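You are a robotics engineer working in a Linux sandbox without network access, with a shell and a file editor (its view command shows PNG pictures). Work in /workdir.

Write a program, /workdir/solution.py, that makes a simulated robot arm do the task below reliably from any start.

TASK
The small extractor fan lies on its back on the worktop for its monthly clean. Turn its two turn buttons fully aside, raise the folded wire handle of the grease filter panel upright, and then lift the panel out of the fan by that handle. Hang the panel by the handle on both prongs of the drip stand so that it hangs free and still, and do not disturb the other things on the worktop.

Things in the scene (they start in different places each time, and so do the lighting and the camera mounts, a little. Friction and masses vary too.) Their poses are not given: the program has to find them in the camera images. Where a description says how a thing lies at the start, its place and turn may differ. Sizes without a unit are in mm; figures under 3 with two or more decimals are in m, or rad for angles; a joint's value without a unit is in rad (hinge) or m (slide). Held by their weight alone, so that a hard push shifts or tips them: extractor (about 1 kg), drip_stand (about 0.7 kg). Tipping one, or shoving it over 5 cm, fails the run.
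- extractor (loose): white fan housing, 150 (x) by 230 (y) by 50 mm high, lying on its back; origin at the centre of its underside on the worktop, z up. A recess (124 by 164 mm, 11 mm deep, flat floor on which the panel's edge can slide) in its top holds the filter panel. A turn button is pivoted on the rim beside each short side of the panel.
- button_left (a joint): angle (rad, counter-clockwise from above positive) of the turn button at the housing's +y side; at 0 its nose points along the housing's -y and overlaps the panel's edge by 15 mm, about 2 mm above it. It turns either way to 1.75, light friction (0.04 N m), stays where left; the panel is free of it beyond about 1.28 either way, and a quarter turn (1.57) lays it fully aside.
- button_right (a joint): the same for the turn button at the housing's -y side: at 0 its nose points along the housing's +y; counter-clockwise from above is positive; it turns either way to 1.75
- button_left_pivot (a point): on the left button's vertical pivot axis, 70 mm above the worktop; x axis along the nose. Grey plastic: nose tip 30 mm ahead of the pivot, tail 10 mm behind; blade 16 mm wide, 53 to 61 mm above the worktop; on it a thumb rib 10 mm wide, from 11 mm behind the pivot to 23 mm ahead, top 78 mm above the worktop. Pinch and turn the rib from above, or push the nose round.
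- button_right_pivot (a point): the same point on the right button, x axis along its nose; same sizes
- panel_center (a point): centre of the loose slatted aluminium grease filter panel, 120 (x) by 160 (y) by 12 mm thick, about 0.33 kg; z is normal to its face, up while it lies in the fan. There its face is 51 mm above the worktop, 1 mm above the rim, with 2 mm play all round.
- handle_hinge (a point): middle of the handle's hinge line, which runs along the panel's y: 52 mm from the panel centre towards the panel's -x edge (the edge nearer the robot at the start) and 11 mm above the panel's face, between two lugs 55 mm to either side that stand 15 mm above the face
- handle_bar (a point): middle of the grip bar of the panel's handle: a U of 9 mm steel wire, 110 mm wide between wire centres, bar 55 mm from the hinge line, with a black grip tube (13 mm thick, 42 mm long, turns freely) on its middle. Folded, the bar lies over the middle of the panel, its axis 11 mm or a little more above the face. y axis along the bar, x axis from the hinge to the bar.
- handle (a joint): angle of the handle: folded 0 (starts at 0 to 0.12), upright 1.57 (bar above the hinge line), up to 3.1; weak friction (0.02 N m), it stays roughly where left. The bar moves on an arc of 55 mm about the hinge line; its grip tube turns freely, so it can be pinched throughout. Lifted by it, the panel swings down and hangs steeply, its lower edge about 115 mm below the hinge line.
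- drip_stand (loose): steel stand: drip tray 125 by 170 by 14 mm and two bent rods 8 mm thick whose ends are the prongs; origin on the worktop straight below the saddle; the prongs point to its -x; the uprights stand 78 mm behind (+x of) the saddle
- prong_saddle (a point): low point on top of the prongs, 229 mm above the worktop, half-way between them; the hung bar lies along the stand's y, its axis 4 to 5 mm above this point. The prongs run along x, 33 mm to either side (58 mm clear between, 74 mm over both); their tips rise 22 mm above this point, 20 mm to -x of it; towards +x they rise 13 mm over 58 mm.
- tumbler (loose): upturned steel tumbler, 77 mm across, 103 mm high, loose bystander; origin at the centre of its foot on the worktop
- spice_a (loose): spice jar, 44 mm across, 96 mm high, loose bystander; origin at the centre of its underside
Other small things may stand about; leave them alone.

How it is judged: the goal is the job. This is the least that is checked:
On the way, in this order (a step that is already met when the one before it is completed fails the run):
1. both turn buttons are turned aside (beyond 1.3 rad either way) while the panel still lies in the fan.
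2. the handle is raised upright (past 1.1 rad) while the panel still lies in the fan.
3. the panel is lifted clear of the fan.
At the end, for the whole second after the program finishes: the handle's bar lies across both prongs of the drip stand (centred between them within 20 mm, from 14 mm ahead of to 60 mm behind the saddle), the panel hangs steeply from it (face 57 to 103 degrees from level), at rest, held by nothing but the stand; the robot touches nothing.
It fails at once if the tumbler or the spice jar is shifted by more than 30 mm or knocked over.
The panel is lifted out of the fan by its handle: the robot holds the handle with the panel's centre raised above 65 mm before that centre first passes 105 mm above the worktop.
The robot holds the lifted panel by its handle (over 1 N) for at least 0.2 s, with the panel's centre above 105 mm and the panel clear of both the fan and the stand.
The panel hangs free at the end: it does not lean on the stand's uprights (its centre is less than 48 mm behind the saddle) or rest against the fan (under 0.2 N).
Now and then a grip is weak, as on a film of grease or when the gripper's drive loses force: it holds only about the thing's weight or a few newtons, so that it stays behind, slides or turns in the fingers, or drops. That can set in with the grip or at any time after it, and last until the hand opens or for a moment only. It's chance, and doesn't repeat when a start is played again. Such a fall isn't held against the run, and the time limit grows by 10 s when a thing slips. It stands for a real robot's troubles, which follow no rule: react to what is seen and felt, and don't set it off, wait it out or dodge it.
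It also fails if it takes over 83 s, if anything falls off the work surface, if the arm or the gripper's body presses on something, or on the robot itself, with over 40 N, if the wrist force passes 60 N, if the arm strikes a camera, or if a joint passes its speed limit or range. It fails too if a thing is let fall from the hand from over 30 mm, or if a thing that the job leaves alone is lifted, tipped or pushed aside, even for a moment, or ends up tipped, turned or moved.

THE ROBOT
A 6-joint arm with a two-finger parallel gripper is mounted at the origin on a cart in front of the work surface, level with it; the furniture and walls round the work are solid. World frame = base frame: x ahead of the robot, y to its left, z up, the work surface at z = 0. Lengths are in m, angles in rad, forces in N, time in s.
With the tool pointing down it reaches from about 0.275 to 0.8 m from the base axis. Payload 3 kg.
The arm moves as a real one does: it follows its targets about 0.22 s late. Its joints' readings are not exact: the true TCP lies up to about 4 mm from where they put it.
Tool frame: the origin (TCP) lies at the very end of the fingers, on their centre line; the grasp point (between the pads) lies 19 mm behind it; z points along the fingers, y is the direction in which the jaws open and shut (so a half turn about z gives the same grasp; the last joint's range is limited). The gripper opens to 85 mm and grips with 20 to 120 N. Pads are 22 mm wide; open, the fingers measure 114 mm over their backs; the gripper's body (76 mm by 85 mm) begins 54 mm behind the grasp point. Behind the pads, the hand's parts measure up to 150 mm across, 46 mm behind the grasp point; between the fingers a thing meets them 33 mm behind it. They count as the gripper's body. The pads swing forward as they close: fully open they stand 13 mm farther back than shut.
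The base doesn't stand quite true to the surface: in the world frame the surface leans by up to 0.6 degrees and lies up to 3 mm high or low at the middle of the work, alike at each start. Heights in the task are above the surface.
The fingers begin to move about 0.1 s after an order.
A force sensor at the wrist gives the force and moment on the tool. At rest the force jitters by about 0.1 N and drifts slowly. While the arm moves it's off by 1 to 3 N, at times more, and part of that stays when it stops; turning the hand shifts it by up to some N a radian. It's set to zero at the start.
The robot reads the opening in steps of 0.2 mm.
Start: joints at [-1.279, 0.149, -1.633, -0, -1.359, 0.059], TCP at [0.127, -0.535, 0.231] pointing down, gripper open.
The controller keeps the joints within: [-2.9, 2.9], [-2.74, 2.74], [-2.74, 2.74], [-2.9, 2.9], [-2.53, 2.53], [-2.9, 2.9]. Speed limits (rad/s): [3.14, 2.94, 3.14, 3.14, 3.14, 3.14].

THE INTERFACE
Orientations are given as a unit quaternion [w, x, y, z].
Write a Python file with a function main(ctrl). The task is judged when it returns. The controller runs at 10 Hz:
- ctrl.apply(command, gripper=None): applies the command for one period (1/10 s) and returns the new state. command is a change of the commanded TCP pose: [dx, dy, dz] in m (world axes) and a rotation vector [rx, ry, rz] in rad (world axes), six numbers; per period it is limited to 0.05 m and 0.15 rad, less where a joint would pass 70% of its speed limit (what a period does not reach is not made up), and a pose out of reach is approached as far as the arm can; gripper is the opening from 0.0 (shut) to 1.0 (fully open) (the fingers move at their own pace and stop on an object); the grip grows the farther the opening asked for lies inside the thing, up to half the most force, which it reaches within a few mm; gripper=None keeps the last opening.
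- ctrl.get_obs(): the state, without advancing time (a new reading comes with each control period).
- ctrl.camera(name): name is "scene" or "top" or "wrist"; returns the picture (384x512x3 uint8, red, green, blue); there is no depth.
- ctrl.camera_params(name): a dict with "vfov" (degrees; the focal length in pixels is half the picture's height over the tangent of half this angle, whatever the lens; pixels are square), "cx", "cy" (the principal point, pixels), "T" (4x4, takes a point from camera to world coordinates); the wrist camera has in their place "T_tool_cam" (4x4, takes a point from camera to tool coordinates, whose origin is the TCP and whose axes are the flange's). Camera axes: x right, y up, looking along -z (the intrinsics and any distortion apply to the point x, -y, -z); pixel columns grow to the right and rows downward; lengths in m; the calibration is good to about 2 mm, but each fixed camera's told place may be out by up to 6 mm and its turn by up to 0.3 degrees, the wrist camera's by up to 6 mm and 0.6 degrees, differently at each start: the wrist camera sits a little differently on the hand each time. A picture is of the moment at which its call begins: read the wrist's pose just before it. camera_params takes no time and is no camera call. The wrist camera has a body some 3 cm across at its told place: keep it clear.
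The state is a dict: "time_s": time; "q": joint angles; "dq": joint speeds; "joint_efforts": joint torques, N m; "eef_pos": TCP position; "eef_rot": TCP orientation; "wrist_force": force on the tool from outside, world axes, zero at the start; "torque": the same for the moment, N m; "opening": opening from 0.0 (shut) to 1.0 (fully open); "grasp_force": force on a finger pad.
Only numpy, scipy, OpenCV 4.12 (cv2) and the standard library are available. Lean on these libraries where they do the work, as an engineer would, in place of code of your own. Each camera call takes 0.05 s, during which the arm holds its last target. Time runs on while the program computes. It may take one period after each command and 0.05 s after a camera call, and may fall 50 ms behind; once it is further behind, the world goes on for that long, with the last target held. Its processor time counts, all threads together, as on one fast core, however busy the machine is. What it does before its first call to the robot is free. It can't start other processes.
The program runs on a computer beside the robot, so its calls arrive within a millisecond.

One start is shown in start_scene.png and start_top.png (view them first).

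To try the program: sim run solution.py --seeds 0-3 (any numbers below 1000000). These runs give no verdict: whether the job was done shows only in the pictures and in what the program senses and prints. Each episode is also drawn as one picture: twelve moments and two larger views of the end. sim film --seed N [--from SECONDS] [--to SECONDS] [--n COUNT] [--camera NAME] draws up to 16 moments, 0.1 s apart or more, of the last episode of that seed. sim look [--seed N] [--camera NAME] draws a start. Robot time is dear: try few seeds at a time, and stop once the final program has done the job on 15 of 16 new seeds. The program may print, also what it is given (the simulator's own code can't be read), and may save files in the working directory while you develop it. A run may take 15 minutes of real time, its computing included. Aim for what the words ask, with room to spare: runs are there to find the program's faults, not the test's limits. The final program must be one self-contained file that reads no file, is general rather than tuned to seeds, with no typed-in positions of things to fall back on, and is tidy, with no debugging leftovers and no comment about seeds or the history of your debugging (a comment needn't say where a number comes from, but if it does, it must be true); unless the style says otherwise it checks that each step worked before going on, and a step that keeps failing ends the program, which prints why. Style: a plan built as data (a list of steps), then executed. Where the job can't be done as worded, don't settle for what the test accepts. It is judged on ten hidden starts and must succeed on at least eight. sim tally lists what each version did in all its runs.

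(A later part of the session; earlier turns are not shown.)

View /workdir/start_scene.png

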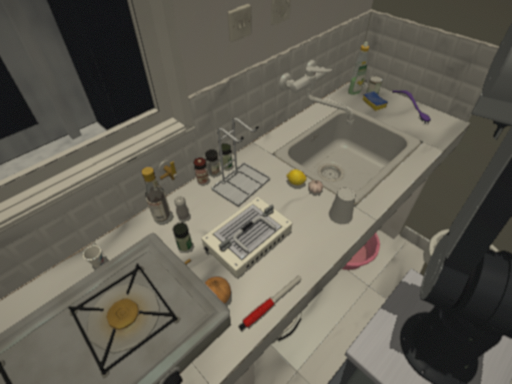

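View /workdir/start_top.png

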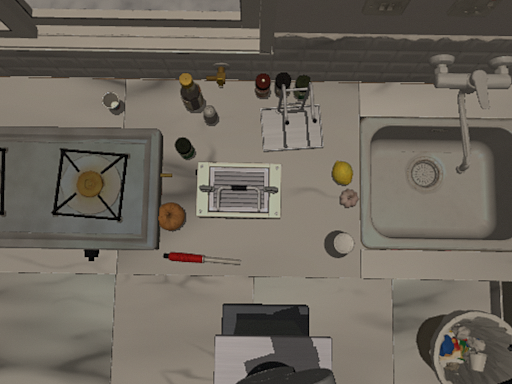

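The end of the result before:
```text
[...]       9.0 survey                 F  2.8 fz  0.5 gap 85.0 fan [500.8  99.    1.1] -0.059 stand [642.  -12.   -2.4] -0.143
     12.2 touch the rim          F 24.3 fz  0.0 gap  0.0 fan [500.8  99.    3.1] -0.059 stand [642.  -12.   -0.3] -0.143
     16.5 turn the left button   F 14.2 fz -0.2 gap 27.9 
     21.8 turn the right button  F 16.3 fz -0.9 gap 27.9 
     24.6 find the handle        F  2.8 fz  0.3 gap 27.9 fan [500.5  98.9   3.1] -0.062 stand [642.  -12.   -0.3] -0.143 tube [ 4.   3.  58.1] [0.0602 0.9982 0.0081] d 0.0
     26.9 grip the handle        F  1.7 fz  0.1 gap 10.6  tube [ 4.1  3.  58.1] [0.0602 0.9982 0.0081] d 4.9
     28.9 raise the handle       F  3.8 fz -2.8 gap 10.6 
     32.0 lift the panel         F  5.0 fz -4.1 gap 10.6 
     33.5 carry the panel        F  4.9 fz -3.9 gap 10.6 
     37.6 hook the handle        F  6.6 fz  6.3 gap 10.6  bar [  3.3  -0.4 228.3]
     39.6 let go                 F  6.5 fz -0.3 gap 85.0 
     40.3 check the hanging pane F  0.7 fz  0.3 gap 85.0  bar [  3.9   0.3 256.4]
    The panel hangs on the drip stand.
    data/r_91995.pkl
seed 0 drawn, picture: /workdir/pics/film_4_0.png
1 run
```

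View /workdir/pics/film_4_0.png

```bash
cd /workdir; cat > lg.py <<'E'
import pickle,sys,numpy as np
np.set_printoptions(precision=1,suppress=True,floatmode='fixed',sign=' ')
log,pics,fan,stand=pickle.load(open(f'data/r_{sys.argv[1]}.pkl','rb'))
for s,o in log:
    if any(float(a.split('-')[0])<=o['time_s']<=float(a.split('-')[1]) for a in sys.argv[2:]):
        print(f"{o['time_s']:.1f} {s[:8]}",o['eef_pos']*1e3,o['wrist_force'],f"{o['opening']*85:.1f} {o['grasp_force']:.0f}")
E
cat > pv.py <<'E'
import pickle,sys,numpy as np,cv2
log,pics,fan,stand=pickle.load(open(f'data/r_{sys.argv[1]}.pkl','rb'))
I=[]
for p in pics[int(sys.argv[2]):][:12]:
    im=p[4][...,::-1].copy(); cv2.putText(im,f"{p[2]['time_s']:.1f} {p[0]}",(5,15),0,.5,(0,0,255)); I.append(im)
while len(I)%3:I.append(I[0]*0)
cv2.imwrite('m.png',np.vstack([np.hstack(I[i:i+3]) for i in range(0,len(I),3)]))
E
python3 lg.py 91995 10.6-11.9 13.2-16 18.6-21.3 26.2-29.3 35-38.2; python3 pv.py 91995 1
```

View /workdir/m.png

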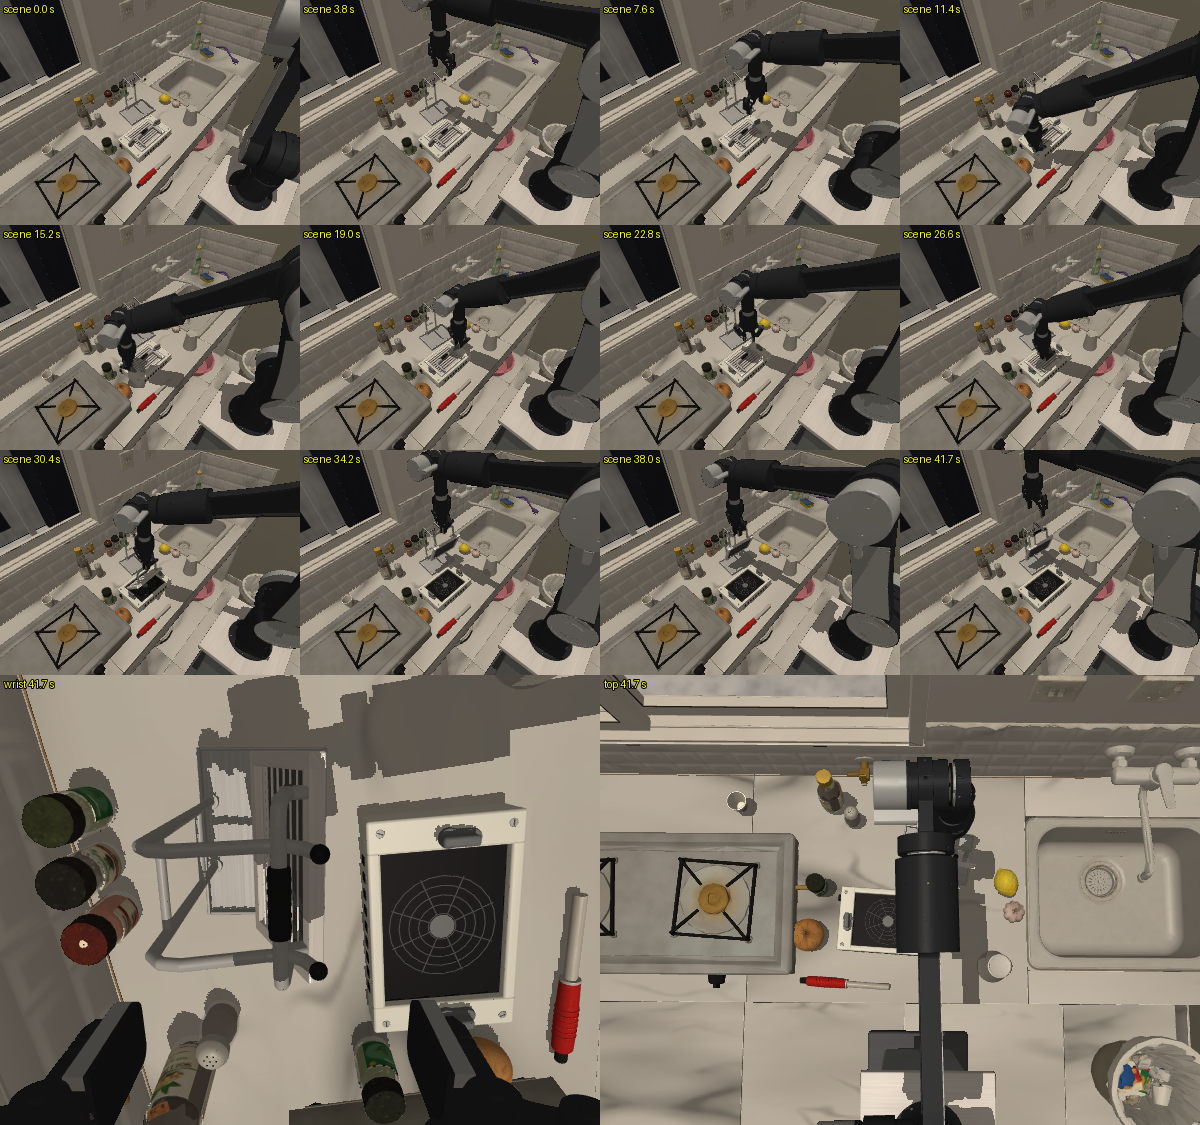

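```text
10.6 touch th [ 466.8  198.9   61.9] [-0.4 -1.8 -0.1] 0.0 0
10.7 touch th [ 466.9  199.3   60.9] [-0.4 -1.5  0.3] 0.0 0
10.8 touch th [ 466.9  199.3   60.2] [-0.7 -1.6  0.3] 0.0 0
10.9 touch th [ 466.8  199.2   59.2] [-0.2 -1.4  0.1] 0.0 0
11.0 touch th [ 466.7  199.1   58.2] [-0.5 -1.3 -0.0] 0.0 0
11.1 touch th [ 466.6  199.1   57.3] [-0.7 -1.6 -0.2] 0.0 0
11.2 touch th [ 466.6  199.1   56.5] [-0.8 -1.0 -0.3] 0.0 0
11.3 touch th [ 466.6  199.1   55.6] [-0.8 -1.5 -0.1] 0.0 0
11.4 touch th [ 466.6  199.1   54.8] [-0.5 -1.6 -0.3] 0.0 0
11.5 touch th [ 466.6  199.1   54.0] [-0.6 -1.3 -0.4] 0.0 0
11.6 touch th [ 466.6  199.1   53.2] [-0.8 -1.3  0.8] 0.0 0
11.7 touch th [ 466.6  199.1   53.1] [-3.5 -2.0 16.9] 0.0 8
11.8 touch th [ 466.6  199.1   53.1] [-4.1 -2.0 23.7] 0.0 12
13.2 turn the [ 506.1  194.0   85.8] [-0.3 -1.6  0.2] 36.0 0
13.3 turn the [ 508.1  194.8   81.9] [-0.5 -1.5 -0.2] 36.0 0
13.4 turn the [ 509.0  195.1   77.7] [-0.1 -0.9  0.1] 36.0 0
13.5 turn the [ 507.8  194.6   73.2] [-0.7 -0.8 -0.2] 36.0 0
13.6 turn the [ 506.9  194.1   70.5] [-0.5 -1.3 -0.3] 36.0 0
13.7 turn the [ 506.7  194.0   69.6] [-0.6 -1.5 -0.1] 22.9 0
13.8 turn the [ 506.6  194.1   69.4] [-3.3  2.5 13.5] 8.3 50
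13.9 turn the [ 506.6  194.1   69.4] [-2.8  2.4 12.9] 8.1 62
14.0 turn the [ 506.7  194.1   69.4] [-2.8  2.4 12.9] 8.1 62
14.1 turn the [ 506.6  194.1   69.4] [-2.6  2.5 13.2] 8.1 62
14.2 turn the [ 506.7  194.1   69.4] [-1.6  2.4 12.7] 8.1 62
14.3 turn the [ 506.7  194.1   69.4] [-3.4  1.8 13.6] 8.1 62
14.4 turn the [ 506.8  194.1   69.4] [-1.1  0.5 12.5] 8.1 62
14.5 turn the [ 506.8  194.0   69.4] [-2.5  3.7 12.5] 8.1 62
14.6 turn the [ 506.9  194.0   69.4] [-2.9  1.7 12.2] 8.1 62
14.7 turn the [ 506.9  194.0   69.4] [-1.9  1.4 11.4] 8.1 62
14.8 turn the [ 507.0  194.0   69.4] [-3.5  3.1 12.1] 8.1 62
14.9 turn the [ 507.0  193.9   69.4] [-3.8  1.1  9.8] 8.1 62
15.0 turn the [ 507.1  193.9   69.4] [-2.4  0.1  9.8] 8.1 62
15.1 turn the [ 507.1  193.8   69.4] [-3.0  3.5  9.9] 8.1 62
15.2 turn the [ 507.1  193.8   69.4] [-2.1  1.3  9.1] 8.1 62
15.3 turn the [ 507.2  193.8   69.5] [-2.1  0.2  8.2] 8.1 62
15.4 turn the [ 507.2  193.7   69.4] [-2.3  1.5  8.9] 8.1 62
15.5 turn the [ 507.2  193.6   69.4] [-2.1  0.6  8.1] 8.1 62
15.6 turn the [ 507.2  193.6   69.5] [-1.4 -0.2  8.2] 8.1 62
15.7 turn the [ 507.2  193.6   69.4] [-1.4 -0.4  8.7] 8.1 62
15.8 turn the [ 507.2  193.6   69.5] [-2.0 -0.8  8.2] 8.1 62
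15.9 turn the [ 507.2  193.6   69.5] [-2.0 -0.5  8.0] 8.1 62
18.6 turn the [ 496.4    4.3   82.1] [-0.2  0.8 -0.3] 36.0 0
18.7 turn the [ 495.6    4.1   76.1] [ 0.3  0.3  0.0] 36.0 0
18.8 turn the [ 495.3    4.0   72.1] [ 0.5  0.9  0.2] 36.0 0
18.9 turn the [ 495.3    3.9   70.1] [ 0.5 -0.2 -0.1] 36.0 0
19.0 turn the [ 495.3    3.9   69.3] [ 0.2 -0.3 -0.3] 22.9 0
19.1 turn the [ 495.3    3.8   69.2] [-2.5 -0.1 14.5] 8.3 49
19.2 turn the [ 495.4    3.8   69.2] [-3.1  0.8 14.8] 8.1 63
19.3 turn the [ 495.4    3.8   69.2] [-3.0  0.8 14.9] 8.1 63
19.4 turn the [ 495.4    3.8   69.2] [-3.0  0.6 14.4] 8.1 63
19.5 turn the [ 495.4    3.8   69.2] [-2.3  0.4 14.8] 8.1 63
19.6 turn the [ 495.4    3.8   69.2] [-1.3  1.4 13.3] 8.1 63
19.7 turn the [ 495.4    3.8   69.2] [-0.8  0.5 13.4] 8.1 63
19.8 turn the [ 495.5    3.8   69.2] [-1.9  0.7 13.7] 8.1 63
19.9 turn the [ 495.5    3.8   69.2] [-1.0  0.8 13.6] 8.1 63
20.0 turn the [ 495.6    3.8   69.2] [-1.9  1.9 13.6] 8.1 63
20.1 turn the [ 495.7    3.9   69.2] [-0.1  1.4 13.5] 8.1 63
20.2 turn the [ 495.7    3.9   69.2] [-3.1  3.1 14.9] 8.1 63
20.3 turn the [ 495.7    3.9   69.2] [-1.2  4.7 13.4] 8.1 63
20.4 turn the [ 495.7    3.9   69.2] [-0.7  5.6 13.4] 8.1 63
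20.5 turn the [ 495.8    3.9   69.2] [-3.2  5.8 14.1] 8.1 63
20.6 turn the [ 495.8    4.0   69.2] [-1.1  7.5 13.5] 8.1 63
20.7 turn the [ 495.8    4.0   69.2] [-0.5  6.3 12.4] 8.1 63
20.8 turn the [ 495.9    4.0   69.2] [-2.8  7.2 14.3] 8.1 63
20.9 turn the [ 495.9    3.9   69.2] [-1.7  6.2 13.2] 8.1 63
21.0 turn the [ 495.9    4.0   69.2] [-2.0  7.2 13.8] 8.1 63
21.1 turn the [ 495.9    4.0   69.2] [-1.2  7.2 14.2] 8.1 63
21.2 turn the [ 495.9    4.0   69.2] [-1.6  7.2 14.1] 8.1 63
26.3 grip the [ 505.9  102.0   62.3] [-0.4  0.1 -0.1] 32.1 0
26.4 grip the [ 505.2  101.8   59.0] [ 0.3 -0.7  0.1] 32.1 0
26.5 grip the [ 504.9  101.7   57.4] [ 0.0 -0.3  0.0] 32.1 0
26.6 grip the [ 504.9  101.7   56.7] [ 0.1 -0.1  0.0] 32.1 0
26.7 grip the [ 504.8  101.7   56.5] [ 0.0  0.0 -0.0] 18.7 0
26.8 grip the [ 504.8  101.7   56.4] [ 0.1 -0.2  0.1] 10.6 58
26.9 grip the [ 504.8  101.7   56.3] [ 0.5 -0.3  0.1] 10.6 58
27.0 raise th [ 504.8  101.7   56.3] [ 0.5 -0.2  0.0] 10.6 58
27.1 raise th [ 504.8  101.7   56.3] [ 0.5 -0.2 -0.0] 10.6 58
27.2 raise th [ 504.8  101.7   56.3] [ 1.3 -0.2 -0.1] 10.6 58
27.3 raise th [ 502.8  101.2   58.0] [ 1.3  0.0 -1.8] 10.6 58
27.4 raise th [ 501.4  100.8   63.8] [-0.4  0.6 -1.8] 10.6 58
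27.5 raise th [ 500.9  100.7   70.9] [-1.1  0.7 -1.0] 10.6 58
27.6 raise th [ 500.4  100.6   77.9] [-2.5  1.3 -2.2] 10.6 58
27.7 raise th [ 498.5  100.0   83.7] [-2.2  1.4 -2.8] 10.6 58
27.8 raise th [ 495.2   99.9   88.4] [-1.8  0.1 -2.3] 10.6 58
27.9 raise th [ 491.2  100.7   92.7] [-1.6 -1.3 -2.4] 10.6 58
28.0 raise th [ 487.1  101.7   96.9] [-0.9 -0.9 -2.9] 10.6 58
28.1 raise th [ 482.6  102.6  100.6] [-0.5 -0.5 -1.8] 10.6 58
28.2 raise th [ 477.7  103.2  103.8] [-0.2 -0.2 -3.0] 10.6 58
28.3 raise th [ 472.6  103.7  106.4] [-0.9 -0.4 -2.8] 10.6 58
28.4 raise th [ 467.2  104.1  108.5] [ 0.6 -0.1 -2.3] 10.6 58
28.5 raise th [ 461.8  104.5  110.0] [-0.2 -0.9 -2.9] 10.6 58
28.6 raise th [ 456.9  104.7  111.1] [ 1.0 -0.0 -3.0] 10.6 58
28.7 raise th [ 453.5  104.7  111.7] [ 0.5 -0.1 -2.3] 10.6 58
28.8 raise th [ 451.6  104.8  112.0] [ 0.2  0.3 -2.6] 10.6 58
28.9 raise th [ 450.8  104.8  112.0] [ 0.1  0.0 -2.8] 10.6 58
29.0 lift the [ 450.4  104.8  111.9] [ 0.6  0.4 -2.7] 10.6 58
29.1 lift the [ 450.1  104.7  112.0] [ 0.8  0.0 -2.7] 10.6 58
29.2 lift the [ 449.2  104.4  112.1] [ 0.8  0.1 -2.8] 10.6 58
29.3 lift the [ 448.3  104.1  112.8] [ 0.1 -0.1 -3.3] 10.6 58
35.1 hook the [642.1 -12.3 253.6] [ 0.5 -0.4 -4.5] 10.6 58
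35.2 hook the [645.9 -12.2 251.2] [ 0.6 -0.4 -3.5] 10.6 58
35.3 hook the [646.7 -12.3 247.8] [-0.3 -0.3 -3.6] 10.6 58
35.4 hook the [645.7 -12.3 244.1] [ 0.5  0.1 -4.3] 10.6 58
35.5 hook the [645.4 -12.3 242.4] [-0.3 -0.1 -4.1] 10.6 58
35.6 hook the [645.3 -12.3 241.8] [ 0.3 -0.3 -3.9] 10.6 58
35.7 hook the [645.3 -12.3 241.1] [ 0.4 -0.1 -3.9] 10.6 58
35.8 hook the [645.2 -12.3 240.1] [ 0.5  0.1 -4.1] 10.6 58
35.9 hook the [645.1 -12.4 239.0] [-0.2  0.1 -4.1] 10.6 58
36.0 hook the [645.1 -12.8 238.0] [ 0.3 -0.4 -3.7] 10.6 58
36.1 hook the [645.1 -12.8 237.0] [ 0.3  0.2 -3.6] 10.6 58
36.2 hook the [645.1 -12.8 236.0] [ 0.1 -0.1 -3.9] 10.6 58
36.3 hook the [645.1 -12.8 235.0] [ 0.2  0.1 -3.8] 10.6 58
36.4 hook the [645.1 -12.8 233.9] [ 0.1 -0.1 -3.9] 10.6 58
36.5 hook the [645.1 -12.8 232.9] [ 0.4  0.1 -4.0] 10.6 58
36.6 hook the [645.1 -12.8 232.0] [ 0.2  0.2 -4.0] 10.6 58
36.7 hook the [645.1 -12.8 230.9] [ 0.3 -0.0 -4.0] 10.6 58
36.8 hook the [645.1 -12.8 230.0] [ 0.0  0.3 -3.8] 10.6 58
36.9 hook the [645.1 -12.8 228.9] [-0.0 -0.1 -3.9] 10.6 58
37.0 hook the [645.1 -12.8 227.9] [ 0.4  0.2 -3.8] 10.6 58
37.1 hook the [645.1 -12.8 227.0] [ 0.2 -0.2 -3.8] 10.6 58
37.2 hook the [645.1 -12.8 225.9] [ 0.2 -0.2 -3.8] 10.6 58
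37.3 hook the [645.1 -12.8 224.9] [ 0.3 -0.3 -3.8] 10.6 58
37.4 hook the [645.1 -12.8 223.9] [ 0.6 -0.1 -3.6] 10.6 58
37.5 hook the [645.1 -12.8 223.3] [-0.8 -0.1  1.9] 10.6 59
37.6 hook the [645.2 -12.8 223.1] [-2.1 -0.0  6.3] 10.6 60
37.7 let go [645.3 -12.8 223.1] [-1.6 -0.1  6.3] 10.6 60
37.8 let go [645.2 -12.8 223.0] [ 0.2 -0.2  0.1] 24.0 0
37.9 let go [645.2 -12.8 223.0] [ 0.3 -0.1  0.2] 33.9 0
38.0 let go [645.2 -12.8 223.0] [ 0.3 -0.2  0.2] 33.9 0
38.1 let go [645.2 -12.8 223.0] [ 0.2 -0.0  0.2] 33.9 0
38.2 let go [645.0 -12.8 223.0] [ 0.3 -0.3  0.6] 33.9 0
```

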